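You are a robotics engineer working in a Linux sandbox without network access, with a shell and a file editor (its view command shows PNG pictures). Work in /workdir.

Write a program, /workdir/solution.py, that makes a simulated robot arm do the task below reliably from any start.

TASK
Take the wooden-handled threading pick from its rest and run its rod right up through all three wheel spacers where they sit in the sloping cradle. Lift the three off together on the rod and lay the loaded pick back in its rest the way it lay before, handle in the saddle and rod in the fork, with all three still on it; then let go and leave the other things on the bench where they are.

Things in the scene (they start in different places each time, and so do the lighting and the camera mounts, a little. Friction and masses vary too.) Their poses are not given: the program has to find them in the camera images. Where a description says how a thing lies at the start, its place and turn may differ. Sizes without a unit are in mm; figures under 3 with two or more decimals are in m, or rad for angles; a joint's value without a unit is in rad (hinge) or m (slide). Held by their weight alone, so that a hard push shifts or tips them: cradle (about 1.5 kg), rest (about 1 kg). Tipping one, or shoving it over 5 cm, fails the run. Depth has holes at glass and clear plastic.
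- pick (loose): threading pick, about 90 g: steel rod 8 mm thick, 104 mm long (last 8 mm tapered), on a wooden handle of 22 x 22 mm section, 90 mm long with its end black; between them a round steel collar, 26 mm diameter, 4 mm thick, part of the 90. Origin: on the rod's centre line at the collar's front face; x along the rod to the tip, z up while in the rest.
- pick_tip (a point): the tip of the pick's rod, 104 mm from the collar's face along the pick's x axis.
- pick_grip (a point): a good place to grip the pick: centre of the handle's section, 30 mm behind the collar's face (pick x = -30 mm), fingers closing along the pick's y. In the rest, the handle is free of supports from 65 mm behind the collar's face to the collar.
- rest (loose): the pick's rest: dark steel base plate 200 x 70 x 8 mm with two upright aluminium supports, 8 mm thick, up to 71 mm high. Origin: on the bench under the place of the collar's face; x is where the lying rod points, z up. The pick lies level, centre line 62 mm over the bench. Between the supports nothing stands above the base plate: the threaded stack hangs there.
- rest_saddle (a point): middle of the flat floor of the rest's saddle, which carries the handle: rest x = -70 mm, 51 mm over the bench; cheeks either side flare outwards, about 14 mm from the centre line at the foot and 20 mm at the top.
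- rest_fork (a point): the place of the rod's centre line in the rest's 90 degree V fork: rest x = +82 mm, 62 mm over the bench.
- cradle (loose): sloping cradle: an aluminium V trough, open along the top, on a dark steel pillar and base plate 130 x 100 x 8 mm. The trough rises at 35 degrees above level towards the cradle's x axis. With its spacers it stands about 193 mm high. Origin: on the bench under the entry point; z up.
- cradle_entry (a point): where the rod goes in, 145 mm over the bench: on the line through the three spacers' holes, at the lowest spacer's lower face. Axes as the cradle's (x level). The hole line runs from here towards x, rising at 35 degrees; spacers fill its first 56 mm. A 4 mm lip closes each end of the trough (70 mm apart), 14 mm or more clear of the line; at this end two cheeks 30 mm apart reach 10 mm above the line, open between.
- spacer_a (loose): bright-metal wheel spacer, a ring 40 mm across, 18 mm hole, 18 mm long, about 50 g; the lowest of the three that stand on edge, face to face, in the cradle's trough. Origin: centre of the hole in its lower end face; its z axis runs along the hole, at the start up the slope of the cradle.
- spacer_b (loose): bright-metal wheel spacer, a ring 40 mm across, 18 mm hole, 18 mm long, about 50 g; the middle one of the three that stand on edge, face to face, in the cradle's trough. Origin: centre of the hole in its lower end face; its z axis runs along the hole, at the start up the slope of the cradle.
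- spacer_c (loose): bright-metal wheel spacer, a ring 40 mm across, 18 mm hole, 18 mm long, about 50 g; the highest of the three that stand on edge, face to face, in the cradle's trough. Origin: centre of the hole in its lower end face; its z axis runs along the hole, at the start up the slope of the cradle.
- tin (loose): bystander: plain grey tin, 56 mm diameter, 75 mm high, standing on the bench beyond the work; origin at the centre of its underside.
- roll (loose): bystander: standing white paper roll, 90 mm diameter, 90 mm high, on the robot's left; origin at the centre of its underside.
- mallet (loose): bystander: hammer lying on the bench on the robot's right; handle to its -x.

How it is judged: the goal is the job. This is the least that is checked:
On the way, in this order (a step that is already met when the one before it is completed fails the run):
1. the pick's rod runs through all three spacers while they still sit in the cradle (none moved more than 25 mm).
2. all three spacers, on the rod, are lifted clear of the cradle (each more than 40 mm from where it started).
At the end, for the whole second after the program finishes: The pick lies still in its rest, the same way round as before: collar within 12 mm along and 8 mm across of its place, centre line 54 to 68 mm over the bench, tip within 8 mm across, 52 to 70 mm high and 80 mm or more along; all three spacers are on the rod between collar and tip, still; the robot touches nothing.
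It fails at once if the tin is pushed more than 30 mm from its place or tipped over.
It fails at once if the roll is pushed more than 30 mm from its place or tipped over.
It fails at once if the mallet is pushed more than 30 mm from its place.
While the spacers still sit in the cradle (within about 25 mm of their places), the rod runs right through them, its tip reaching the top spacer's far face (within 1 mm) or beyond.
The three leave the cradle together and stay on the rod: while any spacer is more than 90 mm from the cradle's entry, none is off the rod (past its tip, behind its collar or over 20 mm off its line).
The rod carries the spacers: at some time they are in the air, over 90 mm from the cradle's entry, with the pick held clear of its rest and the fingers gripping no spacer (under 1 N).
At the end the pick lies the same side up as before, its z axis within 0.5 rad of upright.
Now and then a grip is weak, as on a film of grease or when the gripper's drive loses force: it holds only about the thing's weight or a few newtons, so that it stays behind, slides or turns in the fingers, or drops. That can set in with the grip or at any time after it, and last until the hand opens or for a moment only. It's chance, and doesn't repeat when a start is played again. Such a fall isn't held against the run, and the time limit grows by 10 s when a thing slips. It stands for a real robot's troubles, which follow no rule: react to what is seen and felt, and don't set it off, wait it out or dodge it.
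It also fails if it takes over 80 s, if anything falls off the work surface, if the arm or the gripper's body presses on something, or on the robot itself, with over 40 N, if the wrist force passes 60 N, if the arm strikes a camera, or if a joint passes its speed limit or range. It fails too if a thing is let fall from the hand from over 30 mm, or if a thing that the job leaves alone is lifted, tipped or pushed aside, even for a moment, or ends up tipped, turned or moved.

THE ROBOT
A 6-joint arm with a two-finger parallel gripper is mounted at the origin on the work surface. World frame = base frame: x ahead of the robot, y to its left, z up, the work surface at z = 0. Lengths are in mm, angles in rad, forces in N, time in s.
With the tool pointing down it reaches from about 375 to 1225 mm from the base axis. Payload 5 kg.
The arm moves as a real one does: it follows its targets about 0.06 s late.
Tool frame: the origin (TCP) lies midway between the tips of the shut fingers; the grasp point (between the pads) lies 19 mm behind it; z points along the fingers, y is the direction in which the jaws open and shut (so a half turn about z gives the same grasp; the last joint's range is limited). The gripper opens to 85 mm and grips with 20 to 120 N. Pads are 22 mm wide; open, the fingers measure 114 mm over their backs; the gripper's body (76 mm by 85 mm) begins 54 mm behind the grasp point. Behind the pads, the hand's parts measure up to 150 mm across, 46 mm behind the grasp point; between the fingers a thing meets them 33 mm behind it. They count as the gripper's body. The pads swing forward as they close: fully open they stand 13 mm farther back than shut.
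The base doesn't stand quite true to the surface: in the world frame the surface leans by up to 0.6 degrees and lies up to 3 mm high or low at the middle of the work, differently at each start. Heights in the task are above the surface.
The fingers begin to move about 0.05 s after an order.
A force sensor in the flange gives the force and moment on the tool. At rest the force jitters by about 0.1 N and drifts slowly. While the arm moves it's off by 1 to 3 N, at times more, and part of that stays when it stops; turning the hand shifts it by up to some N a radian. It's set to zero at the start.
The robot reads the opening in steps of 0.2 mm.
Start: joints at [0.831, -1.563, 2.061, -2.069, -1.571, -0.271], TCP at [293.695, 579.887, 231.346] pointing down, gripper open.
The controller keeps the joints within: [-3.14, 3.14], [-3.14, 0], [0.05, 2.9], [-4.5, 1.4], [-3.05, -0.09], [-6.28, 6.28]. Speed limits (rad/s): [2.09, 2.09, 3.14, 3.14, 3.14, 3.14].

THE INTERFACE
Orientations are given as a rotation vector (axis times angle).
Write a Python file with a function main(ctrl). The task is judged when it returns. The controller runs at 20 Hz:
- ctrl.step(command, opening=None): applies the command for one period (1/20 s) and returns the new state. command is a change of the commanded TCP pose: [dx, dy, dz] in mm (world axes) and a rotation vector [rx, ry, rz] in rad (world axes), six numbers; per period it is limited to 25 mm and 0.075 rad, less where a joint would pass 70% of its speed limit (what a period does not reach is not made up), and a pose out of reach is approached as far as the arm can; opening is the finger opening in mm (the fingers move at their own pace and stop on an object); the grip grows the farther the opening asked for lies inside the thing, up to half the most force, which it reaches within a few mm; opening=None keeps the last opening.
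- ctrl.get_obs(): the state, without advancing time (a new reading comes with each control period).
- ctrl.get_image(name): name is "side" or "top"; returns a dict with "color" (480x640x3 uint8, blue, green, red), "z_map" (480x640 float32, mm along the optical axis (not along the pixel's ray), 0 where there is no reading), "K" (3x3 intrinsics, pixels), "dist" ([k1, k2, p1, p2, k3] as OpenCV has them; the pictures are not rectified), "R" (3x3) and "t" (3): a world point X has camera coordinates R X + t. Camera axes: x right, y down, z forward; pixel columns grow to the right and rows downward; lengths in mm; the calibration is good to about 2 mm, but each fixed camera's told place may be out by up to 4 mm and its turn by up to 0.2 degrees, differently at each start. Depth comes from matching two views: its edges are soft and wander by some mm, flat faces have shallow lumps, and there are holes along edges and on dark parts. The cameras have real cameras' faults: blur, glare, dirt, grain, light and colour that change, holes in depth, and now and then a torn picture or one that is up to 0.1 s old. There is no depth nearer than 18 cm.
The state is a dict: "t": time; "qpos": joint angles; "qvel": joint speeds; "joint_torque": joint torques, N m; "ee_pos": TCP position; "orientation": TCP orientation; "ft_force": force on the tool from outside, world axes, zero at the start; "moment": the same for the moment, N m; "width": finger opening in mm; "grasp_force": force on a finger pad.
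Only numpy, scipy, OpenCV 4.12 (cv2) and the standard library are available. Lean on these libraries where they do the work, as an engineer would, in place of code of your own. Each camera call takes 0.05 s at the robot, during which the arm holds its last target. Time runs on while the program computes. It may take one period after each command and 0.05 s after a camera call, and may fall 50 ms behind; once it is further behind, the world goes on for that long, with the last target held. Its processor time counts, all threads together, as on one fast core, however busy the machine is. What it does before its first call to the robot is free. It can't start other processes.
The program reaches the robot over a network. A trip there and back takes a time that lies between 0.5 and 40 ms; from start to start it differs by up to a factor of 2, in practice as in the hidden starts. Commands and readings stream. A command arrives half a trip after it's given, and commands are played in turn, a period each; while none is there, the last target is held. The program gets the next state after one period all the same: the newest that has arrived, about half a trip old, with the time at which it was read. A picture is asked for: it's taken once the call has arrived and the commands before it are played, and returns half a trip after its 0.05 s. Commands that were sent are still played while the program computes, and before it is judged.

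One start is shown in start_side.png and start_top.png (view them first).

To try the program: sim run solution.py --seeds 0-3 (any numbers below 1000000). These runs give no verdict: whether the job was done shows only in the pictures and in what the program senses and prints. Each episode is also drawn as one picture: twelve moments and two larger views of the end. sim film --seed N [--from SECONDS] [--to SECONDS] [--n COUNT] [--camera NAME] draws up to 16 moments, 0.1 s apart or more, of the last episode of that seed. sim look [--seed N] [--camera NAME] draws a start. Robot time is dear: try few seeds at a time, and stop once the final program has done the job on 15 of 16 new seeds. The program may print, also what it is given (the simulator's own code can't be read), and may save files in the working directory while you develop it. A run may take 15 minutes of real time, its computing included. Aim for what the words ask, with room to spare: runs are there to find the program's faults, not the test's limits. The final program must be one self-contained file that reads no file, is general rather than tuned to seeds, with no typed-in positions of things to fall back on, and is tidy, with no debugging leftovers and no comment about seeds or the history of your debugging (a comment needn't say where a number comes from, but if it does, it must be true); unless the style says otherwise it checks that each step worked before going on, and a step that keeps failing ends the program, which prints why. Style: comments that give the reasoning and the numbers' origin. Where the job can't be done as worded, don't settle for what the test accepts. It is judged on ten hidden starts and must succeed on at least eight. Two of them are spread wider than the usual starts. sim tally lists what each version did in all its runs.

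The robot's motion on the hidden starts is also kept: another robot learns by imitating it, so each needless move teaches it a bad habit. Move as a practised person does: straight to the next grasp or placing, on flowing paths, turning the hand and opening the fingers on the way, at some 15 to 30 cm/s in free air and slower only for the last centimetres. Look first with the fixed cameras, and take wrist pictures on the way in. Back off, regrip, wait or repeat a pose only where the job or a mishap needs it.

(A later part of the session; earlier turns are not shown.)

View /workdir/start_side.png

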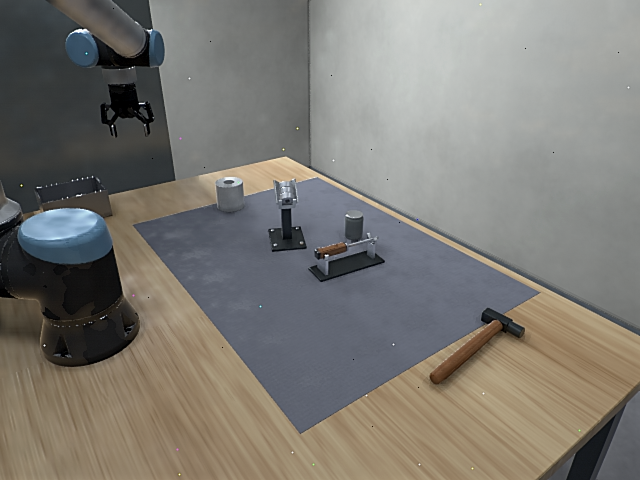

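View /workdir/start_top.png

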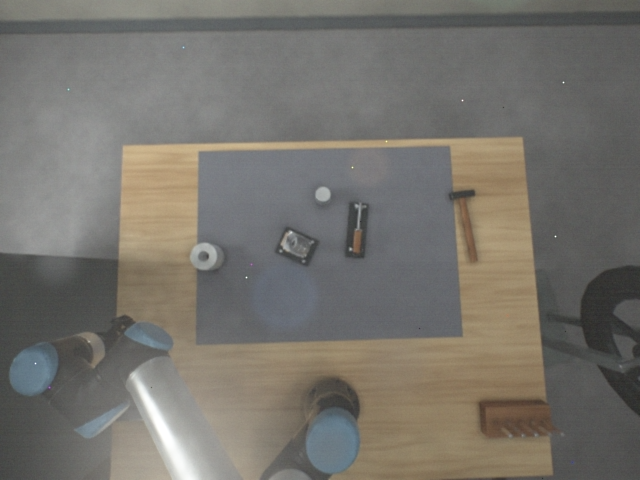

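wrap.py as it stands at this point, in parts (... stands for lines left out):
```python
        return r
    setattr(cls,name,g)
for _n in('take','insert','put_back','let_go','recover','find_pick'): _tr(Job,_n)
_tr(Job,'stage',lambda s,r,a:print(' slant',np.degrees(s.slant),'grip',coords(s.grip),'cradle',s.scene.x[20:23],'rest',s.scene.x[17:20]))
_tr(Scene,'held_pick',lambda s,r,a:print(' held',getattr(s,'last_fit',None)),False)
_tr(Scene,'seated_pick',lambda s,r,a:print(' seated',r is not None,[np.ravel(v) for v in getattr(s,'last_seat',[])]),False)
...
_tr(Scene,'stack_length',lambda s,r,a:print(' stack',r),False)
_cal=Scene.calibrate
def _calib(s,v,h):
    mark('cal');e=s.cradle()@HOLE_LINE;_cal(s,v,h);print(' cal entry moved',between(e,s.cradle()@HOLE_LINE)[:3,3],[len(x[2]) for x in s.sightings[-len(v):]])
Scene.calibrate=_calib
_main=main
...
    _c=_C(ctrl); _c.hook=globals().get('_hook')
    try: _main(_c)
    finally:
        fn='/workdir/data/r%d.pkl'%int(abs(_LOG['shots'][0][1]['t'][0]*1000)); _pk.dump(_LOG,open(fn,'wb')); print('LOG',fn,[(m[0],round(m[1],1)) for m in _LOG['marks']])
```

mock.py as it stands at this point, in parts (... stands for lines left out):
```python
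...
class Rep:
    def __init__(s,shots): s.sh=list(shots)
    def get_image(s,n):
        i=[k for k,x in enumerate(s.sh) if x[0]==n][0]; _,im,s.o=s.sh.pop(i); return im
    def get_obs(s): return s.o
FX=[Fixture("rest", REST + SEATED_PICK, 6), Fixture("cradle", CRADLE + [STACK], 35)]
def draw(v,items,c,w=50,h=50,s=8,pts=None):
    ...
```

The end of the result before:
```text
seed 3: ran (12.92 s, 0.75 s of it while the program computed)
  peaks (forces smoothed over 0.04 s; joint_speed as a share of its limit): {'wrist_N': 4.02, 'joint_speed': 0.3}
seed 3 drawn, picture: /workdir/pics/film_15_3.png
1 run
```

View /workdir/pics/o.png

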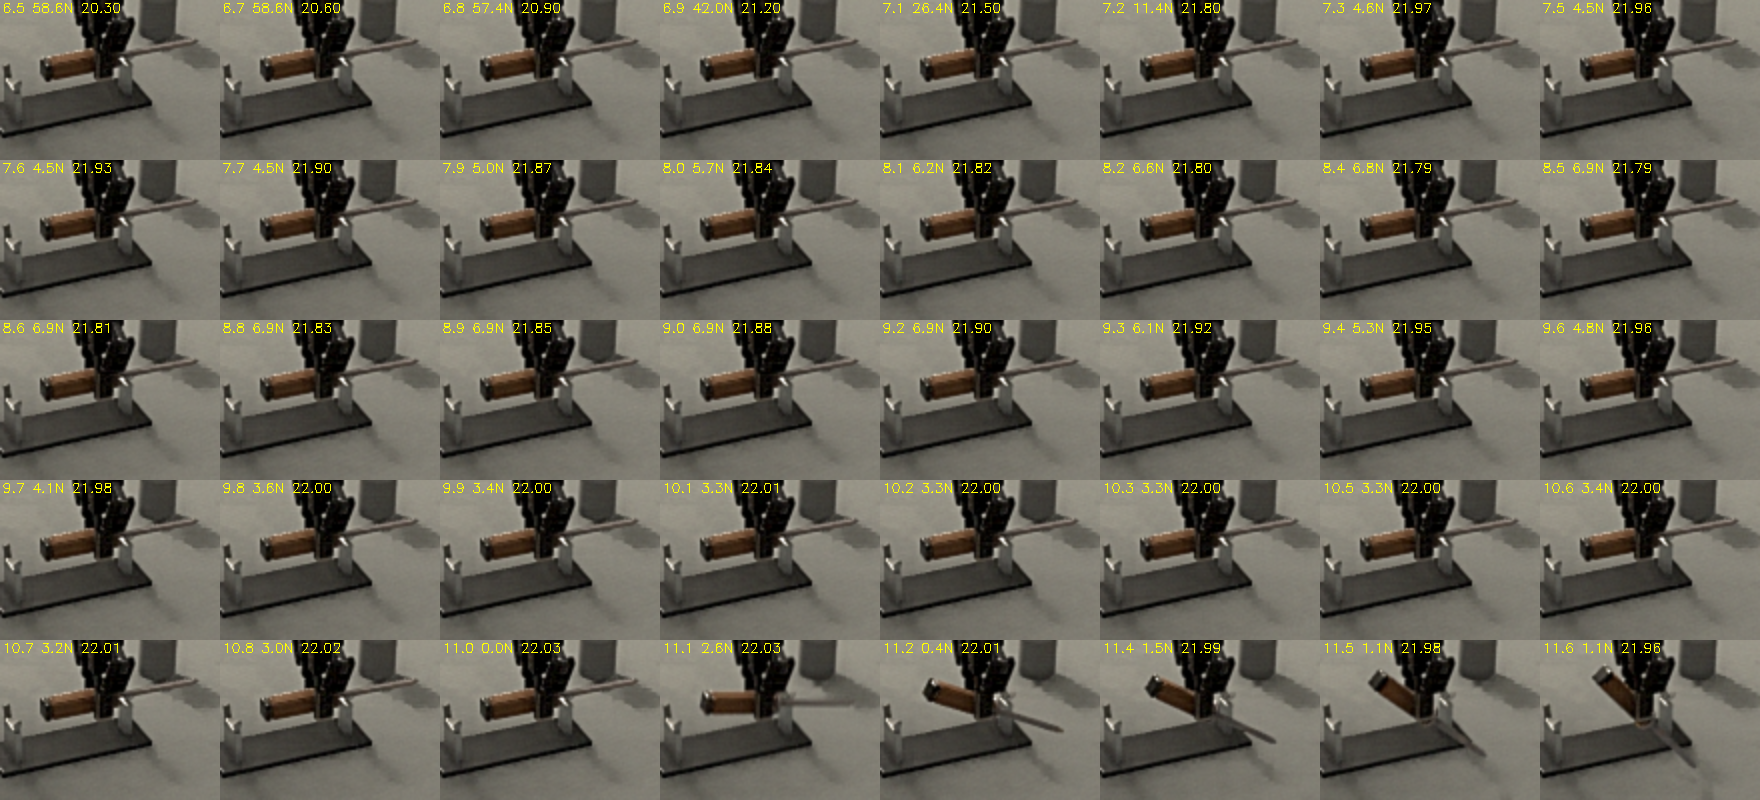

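```bash
cd /workdir; cat > t11.py <<'E'
from t8 import *
srcs=[Fake(k) for k in range(6)]+[Rep(pickle.load(open(f'old/r{f}.pkl','rb'))['shots']) for f in(22336,106,9733)]
for k,f in enumerate(srcs):
    S=Scene(f,FX)
    for v in S.views:
        def col(P): 
            c=cv2.remap(v.color,np.float32(v.project(np.array(P,float)))[None],None,1)[0];return c
        W=S.warp(v);mat=np.median(col([[x,y,0] for x in range(350,800,30) for y in range(-350,350,30)]),0)
        rg=lambda c:np.log((c[...,2]+8)/(c[...,1]+8))-np.log((mat[2]+8)/(mat[1]+8))
        h=col(to_world(W@S.lying(),[[x,y,z] for x in range(-60,-10,4) for y,z in((-4,-4),(0,0),(4,4))]));b=col([[x,y,0] for x in range(200,800,20) for y in(-600,-640,600,640)]+[[200,y,0] for y in range(-600,-200,10)])
        print(k,v.camera,'mat',mat.round(),'handle',np.median(h,0).round(),np.percentile(rg(h),[10,50,90]),'bench',np.median(b,0).round(),np.percentile(rg(b),[50,90,97]))
E
python3 t11.py
```

```text
0 0 mat [108. 105. 100.] handle [ 80.  94. 114.] [0.21 0.22 0.23] bench [111. 141. 169.] [0.21 0.23 0.24]
0 1 mat [132. 128. 126.] handle [ 59.  82. 121.] [0.31 0.36 0.4 ] bench [135. 171. 214.] [0.21 0.23 0.25]
1 0 mat [89. 85. 78.] handle [ 61.  78. 102.] [0.3  0.31 0.32] bench [ 86. 113. 127.] [0.19 0.22 0.22]
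1 1 mat [123. 119. 116.] handle [44. 60. 86.] [0.31 0.35 0.39] bench [113. 152. 181.] [0.18 0.21 0.23]
2 0 mat [74. 75. 74.] handle [ 51.  76. 104.] [0.28 0.3  0.32] bench [ 65.  94. 113.] [0.19 0.22 0.23]
2 1 mat [181. 170. 167.] handle [ 51.  76. 111.] [0.26 0.37 0.44] bench [163. 209. 234.] [0.12 0.18 0.2 ]
3 0 mat [123. 122. 115.] handle [ 77.  99. 126.] [0.27 0.28 0.29] bench [104. 136. 158.] [0.2  0.22 0.24]
3 1 mat [103. 113. 115.] handle [22. 39. 61.] [0.27 0.34 0.37] bench [ 82. 121. 156.] [0.21 0.23 0.25]
4 0 mat [91. 93. 90.] handle [ 69.  95. 126.] [0.27 0.28 0.29] bench [ 76. 105. 125.] [0.2  0.23 0.25]
4 1 mat [111. 120. 129.] handle [29. 53. 86.] [0.26 0.39 0.48] bench [ 88. 129. 172.] [0.19 0.23 0.26]
5 0 mat [124. 111. 101.] handle [ 79.  95. 115.] [0.26 0.27 0.28] bench [105. 126. 135.] [0.17 0.18 0.2 ]
5 1 mat [230. 228. 227.] handle [ 58.  78. 111.] [0.   0.32 0.38] bench [198. 235. 248.] [0.04 0.08 0.12]
6 0 mat [110. 113. 109.] handle [ 74. 106. 146.] [0.33 0.34 0.35] bench [ 87. 121. 145.] [0.2  0.22 0.24]
6 1 mat [218. 214. 208.] handle [ 97. 133. 180.] [0.18 0.33 0.52] bench [172. 220. 241.] [0.1  0.13 0.17]
7 0 mat [157. 146. 147.] handle [109. 142. 186.] [0.24 0.25 0.26] bench [124. 162. 187.] [0.12 0.15 0.16]
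7 1 mat [222. 212. 213.] handle [ 89. 110. 145.] [-0.    0.24  0.27] bench [181. 224. 239.] [0.04 0.08 0.13]
8 0 mat [96. 91. 86.] handle [ 56.  76. 105.] [0.34 0.35 0.36] bench [ 75. 100. 115.] [0.19 0.21 0.23]
8 1 mat [195. 192. 187.] handle [ 45.  68. 106.] [0.29 0.41 0.44] bench [155. 203. 226.] [0.11 0.18 0.2 ]
```

```bash
cd /workdir; python3 - <<'E'
s=open('solution.py').read()
def rep(a,b):
    global s
    assert s.count(a)==1,(s.count(a),a)
    s=s.replace(a,b)
def span(a,b,new):
    global s
    i=s.index(a);j=s.index(b,i) if b else len(s);s=s[:i]+new+s[j:]

rep("After a slip the pick is gripped afresh in its rest, or where it hangs in the spacers.",
    "If the grip stays weak or the pick has moved in it, the pick goes back to its rest and is gripped\nafresh; if it has fallen, it is looked for and picked up.")
rep("ROD_LENGTH, STACK_LENGTH, GRIP_X = 104.0, 56.0, -22.0\n","""ROD_LENGTH, STACK_LENGTH = 104.0, 56.0
# The pick's weight and its load both lie ahead of the collar, so the nearer the grip is to it, the
# less they twist the pick in the pads. Here the 22 mm pads end 7 mm behind the collar's back.
GRIP_X = -22.0
""")
span("    def wood(self, around, reach):","    def beyond(",'''    @cached_property
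    def wood(self):
        """Which pixels have the colour of wood.

        Red over blue was measured 1.45 to 2.2 times as high on the handle as on the grey mat,
        which fills the middle of the searched area and so serves as the white reference.
        """
        redness = (self.color[..., 2] + 12) / (self.color[..., 0] + 12)
        v, u = self.pixel(np.mgrid[-200:201:40, -320:321:40, :1].reshape(3, -1).T + WORK_MIDDLE)
        return redness > 1.25 * np.median(redness[v, u])

    def pixel(self, points):
        """The rows and columns of points, kept off the picture's border."""
        u, v = np.round(self.project(points)).astype(int).T
        return v.clip(2, 477), u.clip(2, 637)

''')
span("        u, v = np.round(self.project(points)).astype(int).T\n        near","def bench_patches",'''        v, u = self.pixel(points)
        near = np.arange(-spread, spread + 1)
        depth = self.depth[v[:, None, None] + near[:, None], u[:, None, None] + near]
        depth = np.fmin.reduce(np.where(depth > 0, depth, np.nan), axis=(1, 2))
        inside = (u > 6) & (u < 633) & (v > 6) & (v < 473)
        return np.where(inside, depth - (points @ self.R[2] + self.t[2]), -np.inf)

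    def behind_hand(self, hand, points, margin):
        """Which points the hand hides, or comes within `margin` of hiding."""
        towards = unit(self.eye - points[0]) * np.arange(4, 200, 12)[:, None]
        return distance(HAND, hand, points[:, None] + towards).min(1) < margin

    def handle_votes(self, points, hand=None):
        """Whether points lie in the handle: 1 yes, -1 no, 0 cannot tell.

        Yes takes both the colour and a surface just in front, as the bench is wooden too.
        Glare takes the colour out of the wood, so a blown-out surface tells nothing.
        """
        pixel, beyond = self.pixel(points), self.beyond(points)
        on_surface = np.where(self.wood[pixel], 1, np.where(self.color[pixel].max(1) > 215, 0, -1))
        votes = np.where(beyond > 20, -1, np.where(beyond > -35, on_surface, 0))
        return votes if hand is None else votes * ~self.behind_hand(hand, points, 4)


''')
rep("namedtuple\n\nimport","namedtuple\nfrom functools import cached_property\n\nimport")
rep("TALLEST = 215.0","WORK_MIDDLE = np.r_[(WORK_LOW + WORK_HIGH) / 2, 0]\nTALLEST = 215.0")
span("            towards = unit(view.eye - world[0])","        for piece in","            free &= ~view.behind_hand(hand, world, -0.5)\n")
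rep('''        middle = (WORK_LOW + WORK_HIGH) / 2
        return frame(*middle, height, 0, pitch, roll) @ frame(*-middle)''','''        return frame(*WORK_MIDDLE[:2], height, 0, pitch, roll) @ frame(*-WORK_MIDDLE)''')
span("        self.sightings = []\n","        # Whatever else",'''        self.fixture_sightings, self.wrist_sightings = [], []
        self.adjust()
        self.sharpen(self.views, (self.lying, pick_curves))

''')
rep('''            poses = {pose: pose(x) for pose in {s[1] for s in self.sightings}}''','''            poses = {pose: pose(x) for pose in {s[1] for s in sightings}}''')
rep("for view, pose, rows in self.sightings])","for view, pose, rows in sightings])")
rep("    def adjust(self):\n","    def adjust(self):\n        sightings = self.fixture_sightings + self.wrist_sightings\n\n")
span("    def calibrate(","    def stack_length",'''    def sharpen(self, views, *more):
        """Fit rest and cradle to their edges in these views, searching ever more narrowly."""
        things = ((self.rest, lambda eye: box_outline(REST_PLATE, eye, (0, 1))),
                  (self.cradle, lambda eye: box_outline(CRADLE_PLATE, eye, (0, 1))),
                  (self.cradle, lambda eye: box_outline(PILLAR, eye, (2,))), *more)
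        for window in (2.0, 1.0, 0.7):
            self.fixture_sightings = [self.sighting(view, pose, curves, window)
                                      for view in views for pose, curves in things]
            self.adjust()

    def calibrate(self, views, hand):
        """Tie the cameras to the robot by views of its wrist at a known pose."""
        earlier = self.wrist_sightings
        for window in (1.8, 0.8):
            self.wrist_sightings = earlier + [
                self.sighting(view, lambda x: hand, wrist_curves, window, True) for view in views]
            self.adjust()

    def votes(self, views, points, hand=None):
        """Each view's handle_votes() on true positions, a row per view."""
        return np.array([view.handle_votes(to_world(self.warp(view), points),
                                           None if hand is None else self.warp(view) @ hand)
                         for view in views])

    def refine_pick(self, views, base, spread, hand=None, wood=np.zeros((0, 3))):
        """Move a pick from `base` onto its lines in the views and onto any depth points of wood.

        `spread` says how far it may be from there in x, y, z, yaw and pitch at the wood's middle.
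        Also returns the sum of the squared weights with which its rod was seen.
        """
        def pose(u):
            return base @ frame(-43) @ frame(*spread * u) @ frame(43)

        u = np.zeros(5)
        for window in (1.8, 0.9):
            seen = []
            for view in views:
                warp = self.warp(view)
                T = warp @ pose(u)
                seen.append((view, warp, sight(view, T, pick_curves(to_local(T, view.eye), 94),
                                               window, None if hand is None else warp @ hand)))
            # Neighbouring depth readings share their error, so each counts for little.
            u = robust_fit(lambda u: np.concatenate(
                [distance([HANDLE], pose(u), wood) / 7]
                + [sight_errors(view, warp @ pose(u), rows) for view, warp, rows in seen]), u)
        return pose(u), sum((rows[rows[:, 0] > 0, 6] ** 2).sum() for _, _, rows in seen)

    def held_pick(self, views, hand, grip):
        """The pick's pose in the hand: `grip`, unless the views speak against it.

        The grip as made is good to about 1 mm, which is better than the views can measure it.
        """
        votes = self.votes(views, to_world(hand @ grip, WOOD_SAMPLES), hand)
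        self.last_fit = [(votes > 0).sum(1), (votes < 0).sum(1)]
        if (votes < 0).sum() <= max(4, 0.15 * (votes > 0).sum()):
            return grip

        # Between flat pads the pick can only slide along x and z and turn about y, so all its
        # poses are tried on one map of votes in that plane, with a mild liking for small slides.
        plane = np.mgrid[-112:113:4, :1, -112:113:4].reshape(3, -1).T
        plane_votes = self.votes(views, to_world(hand, plane), hand).sum(0).reshape(57, 57)
        moves = np.mgrid[-24:25:3, -24:16:3, -1.1:0.55:0.05].reshape(3, -1).T
        x, _, z = to_world(grip, WOOD_SAMPLES).T
        dx, dz, turn = moves.T[..., None]
        spots = np.array([dx + np.cos(turn) * x - np.sin(turn) * z,
                          dz + np.sin(turn) * x + np.cos(turn) * z])
        score = ndimage.map_coordinates(plane_votes, spots / 4 + 28, float, order=1).sum(1)
        score -= ((moves / (8, 8, 0.5)) ** 2).sum(1)
        dx, dz, turn = np.average(moves, axis=0, weights=np.exp(score - score.max()))
        rough = hand @ frame(dx, z=dz, pitch=turn) @ grip
        pick, _ = self.refine_pick(views, rough, np.array([3, 0, 3, 0, 0.06]), hand)
        better = self.votes(views, to_world(pick, WOOD_SAMPLES), hand)
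        self.last_fit += [np.array([dx, dz, turn * 57.3]), coords(between(hand, pick) @ np.linalg.inv(grip))[[0, 2, 4]] * (1, 1, 57.3), (better > 0).sum(1), (better < 0).sum(1)]
        return between(hand, pick) if better.sum() > max(votes.sum() + 4, 6) else grip

    def seated_pick(self, views):
        """The pick's pose if the views show it lying properly in its rest, else None."""
        seat = self.rest() @ SEAT
        pick, _ = self.refine_pick(views, seat, np.array([5, 0, 3, 0, 0.06]))
        along, _, up, _, pitch, _ = coords(between(seat, pick))
        votes = self.votes(views, to_world(seat @ frame(along), WOOD_SAMPLES))
        self.last_seat = (along, up, pitch * 57.3, (votes > 0).sum(1), (votes < 0).sum(1))
        # Tighter than the task's 12 mm along, 6 mm up and 8 mm up at the tip. Too low it cannot
        # lie without tipping a long way, which the votes show.
        if (abs(along) < 7 and up < 4.5 and pitch < 0.06
                and (votes > 0).sum() > max(9, 3 * (votes < 0).sum())):
            return seat @ frame(along)
        return None

    def loose_pick(self, views):
        """The pose of the pick wherever it lies, or None if too little of it shows."""
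        wood = np.vstack([self.corrected(view, view.cloud(view.wood)) for view in views])
        height = to_local(self.bench(), wood)[:, 2]
        wood = wood[(height > 9) & (height < TALLEST)]
        wood = wood[(self.others.query(wood, distance_upper_bound=20)[0] > 12)
                    & (distance(CRADLE + [STACK], self.cradle(), wood) > 6)]
        if len(wood) < 40:
            return None
        crowd = cKDTree(wood).query_ball_point(wood, 25, return_length=True)
        for reach in (75, 50):
            centre = wood[crowd.argmax()] if reach == 75 else np.median(wood, axis=0)
            wood = wood[np.linalg.norm(wood - centre, axis=1) < reach]
        middle = np.median(wood, axis=0)
        axis = np.linalg.svd(wood - middle, full_matrices=False)[2][0]
        few = wood[::len(wood) // 120 + 1]
        spread = np.array([15.0, 15.0, 15.0, 0.3, 0.3])
        options = []
        for ahead in (axis, -axis):
            base = frame(*middle, np.arctan2(ahead[1], ahead[0]), np.arcsin(ahead[2]))

            def pose(u):
                return base @ frame(*spread * u) @ frame(43)

            u = robust_fit(lambda u: distance([HANDLE], pose(u), few) / 3, [0, 0, -0.5, 0, 0])
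            pick, lines = self.refine_pick(views, pose(u), spread / 3, wood=few)
            # The wood is the same from both ends; at one the rod shows, as a line or in depth.
            rod = to_world(pick, np.linspace((10, 0, 0), (94, 0, 0), 15))
            solid = sum(np.mean(abs(view.beyond(to_world(self.warp(view), rod), 1) + 8) < 16)
                        for view in views)
            options.append((lines + solid, pick))
        self.last_options = [o[0] for o in options]
        pick = max(options, key=lambda option: option[0])[1]
        votes = self.votes(views, to_world(pick, WOOD_SAMPLES))
        self.last_options += [(votes > 0).sum(1), (votes < 0).sum(1)]
        if (votes > 0).sum() < max(20, 2 * (votes < 0).sum()):
            return None
        return pick @ frame(roll=-coords(pick)[5])

''')
rep('method="lm", ftol=3e-3, x_scale="jac")','method="lm", ftol=3e-3, x_scale="jac").x')
rep("/ self.SPREAD).x\n","/ self.SPREAD)\n")
rep("SEAT = frame(z=62) ","WOOD_SAMPLES = np.mgrid[-78:-7:5, :1, -7:8:7].reshape(3, -1).T     # points well inside the wood\nSEAT = frame(z=62) ")
rep("FULL_DEPTH = 93.0           # the collar stops 7 mm short of the cheeks, the tip is 37 mm through","FULL_DEPTH = 95.0           # the collar stops 5 mm short of the cheeks, the tip is 39 mm through")

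span("PERIOD = 0.05",None,'''PERIOD = 0.05
FREE_SPEED, LOADED_SPEED, NEAR_SPEED = 280.0, 230.0, 45.0
HAND_MOMENT = 2.3       # N m that the hand's weight gives when it points level; measured


class Arm:
    def __init__(self, ctrl):
        self.ctrl = ctrl
        self.state = ctrl.get_obs()
        self.target = self.hand()
        self.trail = [self.target]
        self.forces, self.moments, self.squeezes = [], [], []
        self.record()

    def record(self):
        R = self.hand()[:3, :3]
        self.forces.append(self.state["ft_force"])
        self.squeezes.append(self.state["grasp_force"])
        # In the hand's axes, less the moment of the hand's own weight.
        self.moments.append(self.state["moment"] @ R - HAND_MOMENT * np.r_[-R[2, 1], R[2, 0], 0])

    def hand(self):
        tool = frame(*self.state["ee_pos"])
        tool[:3, :3] = Rotation.from_rotvec(self.state["orientation"]).as_matrix()
        return tool @ np.linalg.inv(TOOL)

    def holds(self):
        return 17 < self.state["width"] < 33     # the handle is 22 wide, 31 over its corners

    def is_firm(self):
        """A sound grip reads 58 N. Dips of up to two readings were seen to leave the pick in place."""
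        return self.holds() and max(self.squeezes[-3:]) > 30

    def jolt(self, readings=1):
        """The jump in force that the last readings share; its offset wanders too far to go by."""
        jumps = self.forces[-readings:] - np.median(self.forces[-9:], axis=0)
        return np.linalg.norm(jumps, axis=1).min()

    def step(self, target=None, opening=None):
        target = self.target if target is None else target
        old, new = self.target @ TOOL, target @ TOOL
        turn = Rotation.from_matrix(new[:3, :3] @ old[:3, :3].T).as_rotvec()
        self.state = self.ctrl.step(np.r_[new[:3, 3] - old[:3, 3], turn], opening)
        self.target = target
        self.trail.append(target)
        self.record()

    def settle(self):
        """Let the arm's 0.06 s lag and the cameras' 0.1 s pass."""
        for _ in range(3):
            self.step()

    def fingers(self, opening, until):
        for _ in range(12):
            self.step(opening=opening)
            if until():
                return True
        return False

    def follow(self, path, speed, gentle=(0, 0), opening=None, watch=None):
        """Run along a path, slowly for its first and last `gentle` mm.

        Stops early if watch() returns something, and returns that.
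        """
        s = arc(path)
        if s[-1] < 0.1:
            return None
        grid, ds = np.linspace(0, s[-1], int(s[-1] / 2) + 3, retstep=True)

        def at(where):
            return np.array([np.interp(where, s, column) for column in path.T]).T

        def rate(values):
            return np.gradient(values, ds, axis=0)

        # 0.7 m/s^2 is far too little to slide a spacer along a level rod. The first two joints
        # are kept under 1.2 rad/s, as the controller drops what passes 1.46.
        accel = 700.0
        poses = at(grid)
        bend = np.linalg.norm(rate(ndimage.gaussian_filter1d(rate(poses * METRIC), 2, 0)), axis=1)
        base, out, up = wrist_place(poses)
        swing = np.maximum(abs(rate(base)), np.hypot(rate(out), rate(up)) / np.hypot(out, up))
        v = np.minimum(np.sqrt(accel / (bend + 1e-9)), 1.2 / (swing + 1e-9)).clip(0, speed)
        v[(grid < gentle[0]) | (grid > s[-1] - gentle[1])] = NEAR_SPEED
        v[[0, -1]] = 0
        gain = 2 * accel * grid
        v = np.sqrt(np.minimum(np.minimum.accumulate(v ** 2 - gain) + gain,
                               np.minimum.accumulate((v ** 2 + gain)[::-1])[::-1] - gain).clip(0))
        times = np.r_[0, np.cumsum(2 * ds / (v[1:] + v[:-1]))]
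        count = int(np.ceil(times[-1] / PERIOD))
        stations = np.interp(np.linspace(0, times[-1], count + 1), times, grid)
        for before, station in zip(stations, stations[1:]):
            self.step(frame(*at(station)), opening)
            trouble = watch and watch()
            if trouble:
                # Unless something is in the way, brake at 1.6 m/s^2 so as not to fling the pick.
                for stride in np.arange(station - before - 4, 0, -4) if self.jolt() < 6 else ():
                    station += stride
                    self.step(frame(*at(station)))
                return trouble
        return None

    def move(self, *poses, speed=150.0, **options):
        return self.follow(spline(controls([self.target, *poses])), speed, **options)

    def retrace(self, mark, watch):
        """Go back the way the hand has come since its trail had `mark` entries."""
        return self.follow(controls(self.trail[mark - 1:][::-1]), 100, watch=watch)


# ---------------------------------------------------------------------------------------------
# The job
# ---------------------------------------------------------------------------------------------

def complain(trouble):
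    if trouble:
        raise Mishap(trouble)


class Job:
    def __init__(self, ctrl):
        fixtures = [Fixture("rest", REST + SEATED_PICK, 6), Fixture("cradle", CRADLE + [STACK], 35)]
        self.ctrl = ctrl
        self.arm = Arm(ctrl)
        self.lookout = self.arm.target      # from the start pose the arm hides nothing
        self.scene = self.survey(fixtures)
        self.grip = None            # the pick's pose in the hand while it is held
        self.sound = False          # whether that grip is firm and known well enough to thread with
        self.loaded = False         # whether the spacers have left the cradle on the rod
        self.taken_mark = None      # the length of the arm's trail when it took the pick
        self.staged_mark = None     # the same when the rod set off into the holes
        self.bare_moment = None     # the wrist moment at that time

    def survey(self, fixtures):
        for _ in range(3):
            try:
                return Scene(self.ctrl, fixtures)
            except Mishap as mishap:
                reason = mishap
        raise Failure(reason)

    def run(self):
        pick = self.scene.lying()
        for _ in range(10):
            try:
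                if self.grip is None:
                    self.take(pick)
                if self.sound and not self.loaded:
                    self.thread()
                self.put_back()
            except Mishap as mishap:
                print(f"{self.arm.state['t']:.1f} s: {mishap}")
                self.recover()
            if self.grip is None:
                pick, seated = self.find_pick()
                if seated and self.loaded:
                    return
        raise Failure("ten tries went wrong")

    # -- What is seen and felt

    def look(self, *cameras, count=1):
        self.arm.settle()
        return [View(self.ctrl, name, count) for name in cameras]

    def bumped(self):
        # The spacers' tap on the collar reads up to 20 N too, but for one reading only.
        if self.arm.jolt(2) > 10 or self.arm.jolt() > 25:
            return "the hand ran into something"
        return None

    def lost(self):
        return self.bumped() if self.arm.holds() else "the pick slipped out of the fingers"

    def loosened(self):
        return self.lost() or (None if self.arm.is_firm() else "the grip went weak")

    def entry(self):
        return self.scene.cradle() @ HOLE_LINE

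    def is_in_holes(self, pick):
        T = between(self.entry(), pick)
        tip = to_world(T, (ROD_LENGTH, 0, 0))
        if not 2 < tip[0] < ROD_LENGTH + 5 or T[0, 0] < 0.85:
            return False
        return np.linalg.norm(tip - T[:3, 0] * tip[0] / T[0, 0]) < 12     # where it passes the entry

    def check_grip(self, views):
        """Update the pick's pose in the hand, and say by how far its tip has moved."""
        before = self.grip
        self.grip = self.scene.held_pick(views, self.arm.hand(), before)
        return np.linalg.norm((self.grip - before) @ (ROD_LENGTH, 0, 0, 1))

    def find_pick(self):
        """Where the pick is now that the hand is empty, and whether it lies properly in its rest."""
        arm, scene = self.arm, self.scene

        def has_load(pick, upto):
            return scene.stack_length(views, pick, upto) > 44     # three cover 54 mm, two 36

        views = self.look("side")
        pick = scene.seated_pick(views)
        if pick is not None and (not self.loaded or has_load(pick, 76)):    # the fork is at 78
            return pick, True

        complain(self.travel(hand_balls(OPEN), [arm.target, arm.target @ frame(z=50)],
                             [self.lookout], REST + SEATED_PICK, CRADLE + [STACK], watch=None))
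        for _ in range(2):
            views = self.look(*CAMERAS, count=3)
            scene.sharpen(views)        # the mishap may have shifted rest or cradle
            pick = scene.seated_pick(views)
            seated = pick is not None
            pick = pick if seated else scene.loose_pick(views)
            if pick is not None:
                break
        else:
            raise Failure("cannot find the pick")
        self.loaded = not (scene.cradle_is_full(views[0]) or self.is_in_holes(pick))
        if self.loaded and not has_load(pick, 76 if seated else ROD_LENGTH):
            raise Failure("a spacer is neither in the cradle nor on the rod")
        return pick, seated

    # -- The steps

    def travel(self, body, leave, arrive, rest, cradle, **options):
        options = {"speed": FREE_SPEED, "watch": self.bumped, **options}
        return self.arm.follow(route(self.scene, body, leave, arrive, rest, cradle), **options)

    def choose_grasp(self, pick):
        """The hand's pose at the usual grip point, or the nearest one that has room."""
        options = []
        lean = min(0, 0.6 - coords(pick)[4])        # no further back than it leans to thread
        for x, tilt in ((GRIP_X, 0), (GRIP_X - 20, 0), (GRIP_X, 0.35), (GRIP_X, -0.35)):
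            for lift in (0, 3, 6, 9):               # on the bench the fingertips need the room
                hand = pick @ frame(x, pitch=lean + tilt) @ frame(z=lift)
                gap = clearance(self.scene, [coords(hand)], hand_balls(OPEN), REST, CRADLE)[0]
                options.append((gap, hand))
                if gap > 3:
                    return hand
        return max(options, key=lambda option: option[0])[1]

    def take(self, pick):
        arm, scene = self.arm, self.scene
        hand = self.choose_grasp(pick)
        if np.linalg.norm(hand[:3, 3] - arm.target[:3, 3]) < 20:     # the fingers are round it
            complain(arm.move(hand, watch=self.bumped))
        else:
            above = min(90, np.linalg.norm(hand[:3, 3] - arm.target[:3, 3]) / 2)
            complain(self.travel(hand_balls(OPEN), [arm.target],
                                 [hand @ frame(z=above), hand @ frame(z=above / 2), hand],
                                 REST + SEATED_PICK, CRADLE + [STACK], gentle=(0, 5), opening=OPEN))
        arm.fingers(SHUT, lambda: arm.state["width"] < 33)
        if self.taken_mark is None:     # the arm has to stand while the fingers close anyway
            scene.calibrate([View(self.ctrl, "side")], arm.hand())
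            pick = scene.lying()
        self.taken_mark, self.staged_mark = len(arm.trail), None
        if not arm.fingers(SHUT, lambda: arm.holds() and arm.squeezes[-1] > 30):
            raise Mishap("the fingers got no firm hold")
        x, _, z, _, pitch, _ = coords(between(hand, pick))      # the pads set y, yaw and roll
        self.grip = frame(x, z=z, pitch=pitch)
        # Only the rest or the holes fix the pick's pose well enough to thread from.
        in_rest = abs(coords(between(scene.rest() @ SEAT, pick)) * METRIC)[1:].max() < 5
        self.sound = in_rest or self.is_in_holes(pick)

    def thread(self):
        """Bring the pick before the entry, unless it hangs there already, and run the rod in."""
        arm, scene = self.arm, self.scene
        slant = choose_slant(scene, self.grip)
        if not self.is_in_holes(arm.target @ self.grip):
            start = frame(*threading(self.entry(), self.grip, slant, [-STANDOFF])[0])
            complain(self.travel(carrying_balls(self.grip, False),
                                 [arm.target, raised(arm.target, 25), raised(arm.target, 50)],
                                 [raised(start @ frame(-28), 45), start], REST, CRADLE + [STACK],
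                                 gentle=(4, 2), watch=self.loosened))
        views = self.look(*CAMERAS)
        scene.calibrate(views, arm.hand())
        if self.check_grip(views) > 10 and not self.is_in_holes(arm.target @ self.grip):
            raise Mishap("the pick has turned or slid in the fingers")
        # If the tip is stopped, it has most likely sagged by less than the views can show.
        for height in (0, 6, 12):
            if self.insert(self.entry() @ frame(z=height), slant):
                return
            arm.settle()
        raise Mishap("the rod will not go in")

    def insert(self, entry, slant):
        """Run the rod up through the holes; if it is stopped, draw it back and return False."""
        arm = self.arm
        self.staged_mark = len(arm.trail)
        self.bare_moment, bare_force = np.mean(arm.moments[-2:], axis=0), arm.forces[-1]

        def depth():
            return to_world(between(entry, arm.hand() @ self.grip), (ROD_LENGTH, 0, 0))[0]

        def stopped():
            # Shoving the spacers takes only some 1.5 N, which the force's noise hides; 170 mm
            # from the sensor it makes 0.25 N m, and the moment's noise was measured at 0.01.
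            # Once the tip is in, a spacer may rub or ride on the rod.
            moment_limit, force_limit = (0.16, 4.5) if -6 < depth() < 12 else (0.7, 8.0)
            load = np.maximum(
                np.linalg.norm(arm.moments[-2:] - self.bare_moment, axis=1) / moment_limit,
                np.linalg.norm(arm.forces[-2:] - bare_force, axis=1) / force_limit)
            return "stopped" if load.min() > 1 or load[-1] > 3 else self.loosened()

        # The correction from the last look is worked in over the first 12 mm.
        start = min(depth(), FULL_DEPTH - 12)
        depths = np.linspace(start, FULL_DEPTH, 80)
        path = threading(entry, self.grip, slant, depths)
        offset = controls([frame(*path[0]), arm.target])[1] - path[0]
        path += np.outer(1 - smoothstep((depths - start) / 12), offset)
        slow = arc(path)[depths <= max(start, 18)][-1]
        trouble = arm.follow(path, 100, gentle=(slow, 0), watch=stopped)
        if trouble != "stopped":
            complain(trouble)
            return True
        if depth() > FULL_DEPTH - 15:       # well through, and the collar has met the cheeks
            return True
        print(f"{arm.state['t']:.1f} s: the rod was stopped {depth():.0f} mm in")
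        complain(arm.retrace(self.staged_mark, self.lost))
        return False

    def landing(self):
        """The hand's poses over the rest and in it."""
        seat = self.scene.rest() @ SEAT
        x, _, z, _, pitch, _ = coords(self.grip)
        # The hand leans to make up for a pick that has turned, as far as the wrist stays off the
        # shoulder. The rest of the turn is undone by the fork, which the rod then meets first.
        for lean in np.linspace(-pitch, min(-pitch, 0), 6):
            grip = frame(pitch=-lean - pitch) @ self.grip
            down = raised(seat, 0.5) @ np.linalg.inv(grip)      # 0.5 mm high so as not to press
            droop = -(pitch + lean)
            hover = raised(down @ frame(pitch=0.15), 35 + 120 * np.sin(droop))
            if wrist_place([coords(hover)])[1][0] > 185 and (self.loaded or lean < 0.6):
                break
        return hover, down

    def put_back(self):
        """Carry the pick, and the spacers if it is in them, to its rest and let go."""
        arm = self.arm
        start = arm.target
        lifting = self.sound and not self.loaded
        if lifting:
            # Square to the holes, since the cheeks bar the way back and the top lip the way on.
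            leave = [frame(*self.entry()[:3, 2] * lift) @ start for lift in (0, 30, 55, 75)]
        else:
            # Tip up, so that any spacers run back to the collar.
            tip_up = max(0, 0.6 - coords(start @ self.grip)[4]) if self.loaded else 0
            leave = [start, raised(start, 30), raised(start @ frame(pitch=min(tip_up, 0.7)), 70)]
        firm = arm.is_firm()

        def carried():
            if lifting and not self.loaded:
                # Once clear of the cheeks, after some 35 mm, the three were measured to add
                # 0.25 N m; a pick that turns in the fingers instead adds next to nothing.
                lift = np.linalg.norm(arm.hand()[:3, 3] - start[:3, 3])
                added = np.median(arm.moments[-3:], axis=0)[1] - self.bare_moment[1]
                self.loaded = lift > 35 and added > 0.12
                if lift > 60 and not self.loaded:
                    return "the spacers did not come up with the rod"
            return self.loosened() if firm else self.lost()

        with_load = lifting or self.loaded
        hover, _ = self.landing()
        complain(self.travel(carrying_balls(self.grip, with_load), leave, [raised(hover, 45), hover],
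                             REST, CRADLE if with_load else CRADLE + [STACK],
                             speed=LOADED_SPEED, gentle=(8, 0), watch=carried))
        self.staged_mark = None
        moved = self.check_grip(self.look("side"))
        complain(self.lost())

        hover, down = self.landing()
        force = arm.forces[-1]
        touched = arm.move(*([hover] if moved > 10 else []), raised(down, 14), down, gentle=(0, 8),
                           watch=lambda: np.linalg.norm(arm.forces[-1] - force) > 12)
        arm.step(arm.hand() if touched else None)
        self.let_go(withdraw=self.loaded)

    def let_go(self, withdraw):
        arm = self.arm
        arm.fingers(OPEN, lambda: arm.state["width"] > 36)
        self.grip = None
        if withdraw:
            arm.move(arm.target @ frame(z=35), raised(arm.target @ frame(z=35), 35), speed=200)

    def recover(self):
        """Leave the hand either open, or clear of the cradle with the pick in a known pose."""
        arm = self.arm
        self.sound = False
        if self.grip is not None and arm.holds() and not self.loaded:
            moved = arm.target[:3, 3] - arm.trail[self.taken_mark - 1][:3, 3]
            if self.staged_mark is not None:
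                arm.retrace(self.staged_mark, self.lost)
                while self.is_in_holes(arm.target @ self.grip @ frame(STANDOFF / 2)):
                    arm.step(arm.target @ self.grip @ frame(-3) @ np.linalg.inv(self.grip))
                self.staged_mark = None
            elif np.linalg.norm(moved) < 40:    # still over the place where it lay
                arm.retrace(self.taken_mark, self.bumped)
                self.grip = None
        if self.grip is not None and arm.holds():
            self.check_grip(self.look(*CAMERAS))
        if self.grip is None or not arm.holds():
            self.let_go(withdraw=False)


def main(ctrl):
    try:
        Job(ctrl).run()
        print("Done: the pick lies in its rest with the three spacers on its rod.")
    except Failure as failure:
        print(f"Stopped: {failure}.")
''')
rep("from collections import deque, namedtuple","from collections import namedtuple")
rep('''        complain(self.travel(hand_balls(OPEN), [arm.target, arm.target @ frame(z=50)],
                             [self.lookout], REST + SEATED_PICK, CRADLE + [STACK], watch=None))
''','''        if self.travel(hand_balls(OPEN), [arm.target, arm.target @ frame(z=60)], [self.lookout],
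                       REST + SEATED_PICK, CRADLE + [STACK]):
            arm.move(raised(arm.target, 100), self.lookout)
''')
open('solution.py','w').write(s)
w=open('wrap.py').read()
w=w.replace("_tr(Job,'stage',lambda s,r,a:print(' slant',np.degrees(s.slant),'grip',coords(s.grip),'cradle',s.scene.x[20:23],'rest',s.scene.x[17:20]))","_tr(Job,'insert',lambda s,r,a:print(' slant',np.degrees(a[1]),'grip',coords(s.grip),'cradle',s.scene.x[20:23],'rest',s.scene.x[17:20]),False)")
w=w.replace("s.sightings[","s.wrist_sightings[").replace("_pk.dump(_LOG,open(fn,'wb'))","_LOG['shots']=[(n,dict(im,z_map=np.uint16(im['z_map']*8)),o) for n,im,o in _LOG['shots'][:40]]; _pk.dump(_LOG,open(fn,'wb'))")
w=w.replace("; print('LOG'","; _q=[(round(o['t'],2),round(o['grasp_force'])) for i,o in enumerate(_LOG['obs']) if 20<o['width']<22.5 and o['grasp_force']<40 and i>3 and abs(_LOG['obs'][i-3]['width']-21.5)<1 and i+2<len(_LOG['obs']) and _LOG['obs'][i+2]['width']<23]; print(' dips',_q[:12],len(_q)); print('LOG'")
open('wrap.py','w').write(w)
m=open('mock.py').read().replace("; return im\n    def get_obs","; return dict(im,z_map=np.float32(im['z_map'])/8) if im['z_map'].dtype==np.uint16 else im\n    def get_obs")
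open('mock.py','w').write(m)
E
cat > t12.py <<'E'
from mock import *
# every picture taken with the pick in the hand / in the rest, tested against the as-made grip
for f in sys.argv[1:]:
    L=pickle.load(open(f,'rb'));S=Scene(Rep(L['shots']),FX);sh=L['shots'][6:];i=0;g=None;print(f)
    while i<len(sh):
        j=i+1
        while j<len(sh) and sh[j][2]['t']-sh[j-1][2]['t']<.12: j+=1
        grp=sh[i:j];i=j;rp=Rep(grp);V=[View(rp,c) for c in CAMERAS if any(x[0]==c for x in grp)];H=Arm(rp).hand();o=rp.o;t=time.process_time()
        if g is None: S.calibrate(V[-1:],H);x,_,z,_,p,_=coords(between(H,S.lying()));g=frame(x,z=z,pitch=p)
        elif o['width']<30: S.held_pick(V,H,g);print(' %.1f held'%o['t'],S.last_fit,round(time.process_time()-t,2))
        else:
            print(' %.1f seat'%o['t'],S.seated_pick(V) is not None,np.array(S.last_seat[:3]),S.last_seat[3:])
            if len(V)>1: p=S.loose_pick(V);print('    loose',None if p is None else coords(p),S.last_options)
E
python3 t12.py old/r{11572,3729,7871,22336,106,9733}.pkl
```

```text
old/r11572.pkl
 8.5 held [array([11, 20]), array([1, 2])] 0.01
 11.8 held [array([11, 19]), array([1, 3])] 0.01
 16.9 seat True [-0.46  0.21 -1.16] (array([ 0, 41]), array([0, 3]))
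    loose [597.63 -49.58  58.43   0.    -0.08   0.  ] [np.float64(0.03864860882675251), np.float64(0.6622780831006612), array([ 0, 43]), array([0, 0])]
old/r3729.pkl
 9.2 held [array([ 3, 23]), array([3, 1])] 0.01
 12.4 held [array([ 5, 23]), array([1, 1])] 0.01
 18.2 seat True [-0.5   0.07 -1.64] (array([ 0, 44]), array([0, 1]))
    loose [ 489.04 -117.04   57.77   -0.23   -0.      0.  ] [np.float64(0.08225289430740718), np.float64(1.9176058506589042), array([ 0, 44]), array([0, 1])]
old/r7871.pkl
 5.9 held [array([ 0, 23]), array([0, 2])] 0.01
 8.6 held [array([ 0, 21]), array([1, 1])] 0.01
 10.2 held [array([14]), array([6]), array([ 2.04, -1.82, 17.51]), array([-1.58, -1.21, 15.44]), array([23]), array([2])] 0.08
 11.6 seat False [-0.9   0.13 -0.73] (array([22]), array([13]))
 14.2 seat False [-0.84 -0.94 -1.  ] (array([35, 21]), array([10, 15]))
    loose [516.48 306.62  49.57   0.17  -0.36  -0.  ] [np.float64(0.21577230884357923), np.float64(2.0852667376570384), array([43, 33]), array([2, 9])]
 19.3 held [array([5]), array([21]), array([ 0.95, -7.95, 24.17]), array([-0.15, -9.24, 21.76]), array([25]), array([1])] 0.1
 21.1 seat False [-10.3    0.82  -0.7 ] (array([39]), array([5]))
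 26.6 held [array([13, 21]), array([7, 0]), array([-0.7 ,  1.43, 24.85]), array([ 1.87,  6.  , 16.18]), array([15, 19]), array([3, 0])] 0.18
 33.0 held [array([22]), array([0])] 0.0
 34.8 seat False [-10.63   1.12  -0.36] (array([38]), array([6]))
 37.3 seat False [-9.62  1.34 -0.2 ] (array([42, 40]), array([3, 4]))
    loose [531.74 309.56  65.08   0.15  -0.     0.  ] [np.float64(0.03797798838817783), np.float64(1.9559197416118335), array([43, 40]), array([1, 3])]
old/r22336.pkl
 6.9 seat True [-0.16 -1.89 -0.89] (array([42]), array([3]))
 10.2 held [array([ 8, 23]), array([4, 1]), array([-10.67,  -5.34, -32.42]), array([-13.6 , -10.53, -29.21]), array([ 5, 33]), array([0, 4])] 0.17
 13.4 held [array([ 0, 14]), array([10,  7]), array([-18.35, -10.66,  26.46]), array([-16.11, -16.73,  27.36]), array([ 0, 38]), array([4, 0])] 0.18
 17.4 seat False [ 0.38 -1.4  -0.34] (array([0]), array([44]))
 20.6 seat False [ 1.1  -0.94 -0.15] (array([0, 0]), array([45, 43]))
    loose [570.88  67.54  80.97   1.32   0.96   0.  ] [np.float64(0.3851222315093769), np.float64(1.360567463367937), array([35, 45]), array([9, 0])]
 25.0 held [array([ 8, 11]), array([13,  0]), array([-5.2 ,  7.97, 16.27]), array([-0.47,  9.  , 15.4 ]), array([10, 12]), array([3, 0])] 0.17
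 29.5 held [array([24]), array([0])] 0.0
 31.5 seat True [ 5.96 -0.98 -1.44] (array([40]), array([5]))
old/r106.pkl
 6.8 held [array([ 5, 22]), array([0, 6]), array([ -4.07,  -6.7 , -30.18]), array([ -4.87,  -5.09, -30.22]), array([ 4, 30]), array([0, 1])] 0.17
 8.9 held [array([21]), array([3])] 0.0
 10.6 seat True [0.72 1.7  2.27] (array([26]), array([5]))
 12.3 held [array([ 0, 24]), array([0, 0])] 0.01
 14.0 held [array([21]), array([3])] 0.0
 15.7 seat True [-3.67  1.57  1.62] (array([27]), array([5]))
 19.1 held [array([11, 20]), array([3, 1])] 0.01
 23.5 held [array([24]), array([0])] 0.0
 25.3 seat True [-2.03  1.2   1.64] (array([26]), array([3]))
old/r9733.pkl
 8.2 held [array([13, 18]), array([3, 0])] 0.01
 10.9 held [array([16, 20]), array([1, 0])] 0.01
 14.7 held [array([20]), array([0])] 0.0
 16.5 seat True [-0.18  0.21  0.08] (array([43]), array([1]))
```

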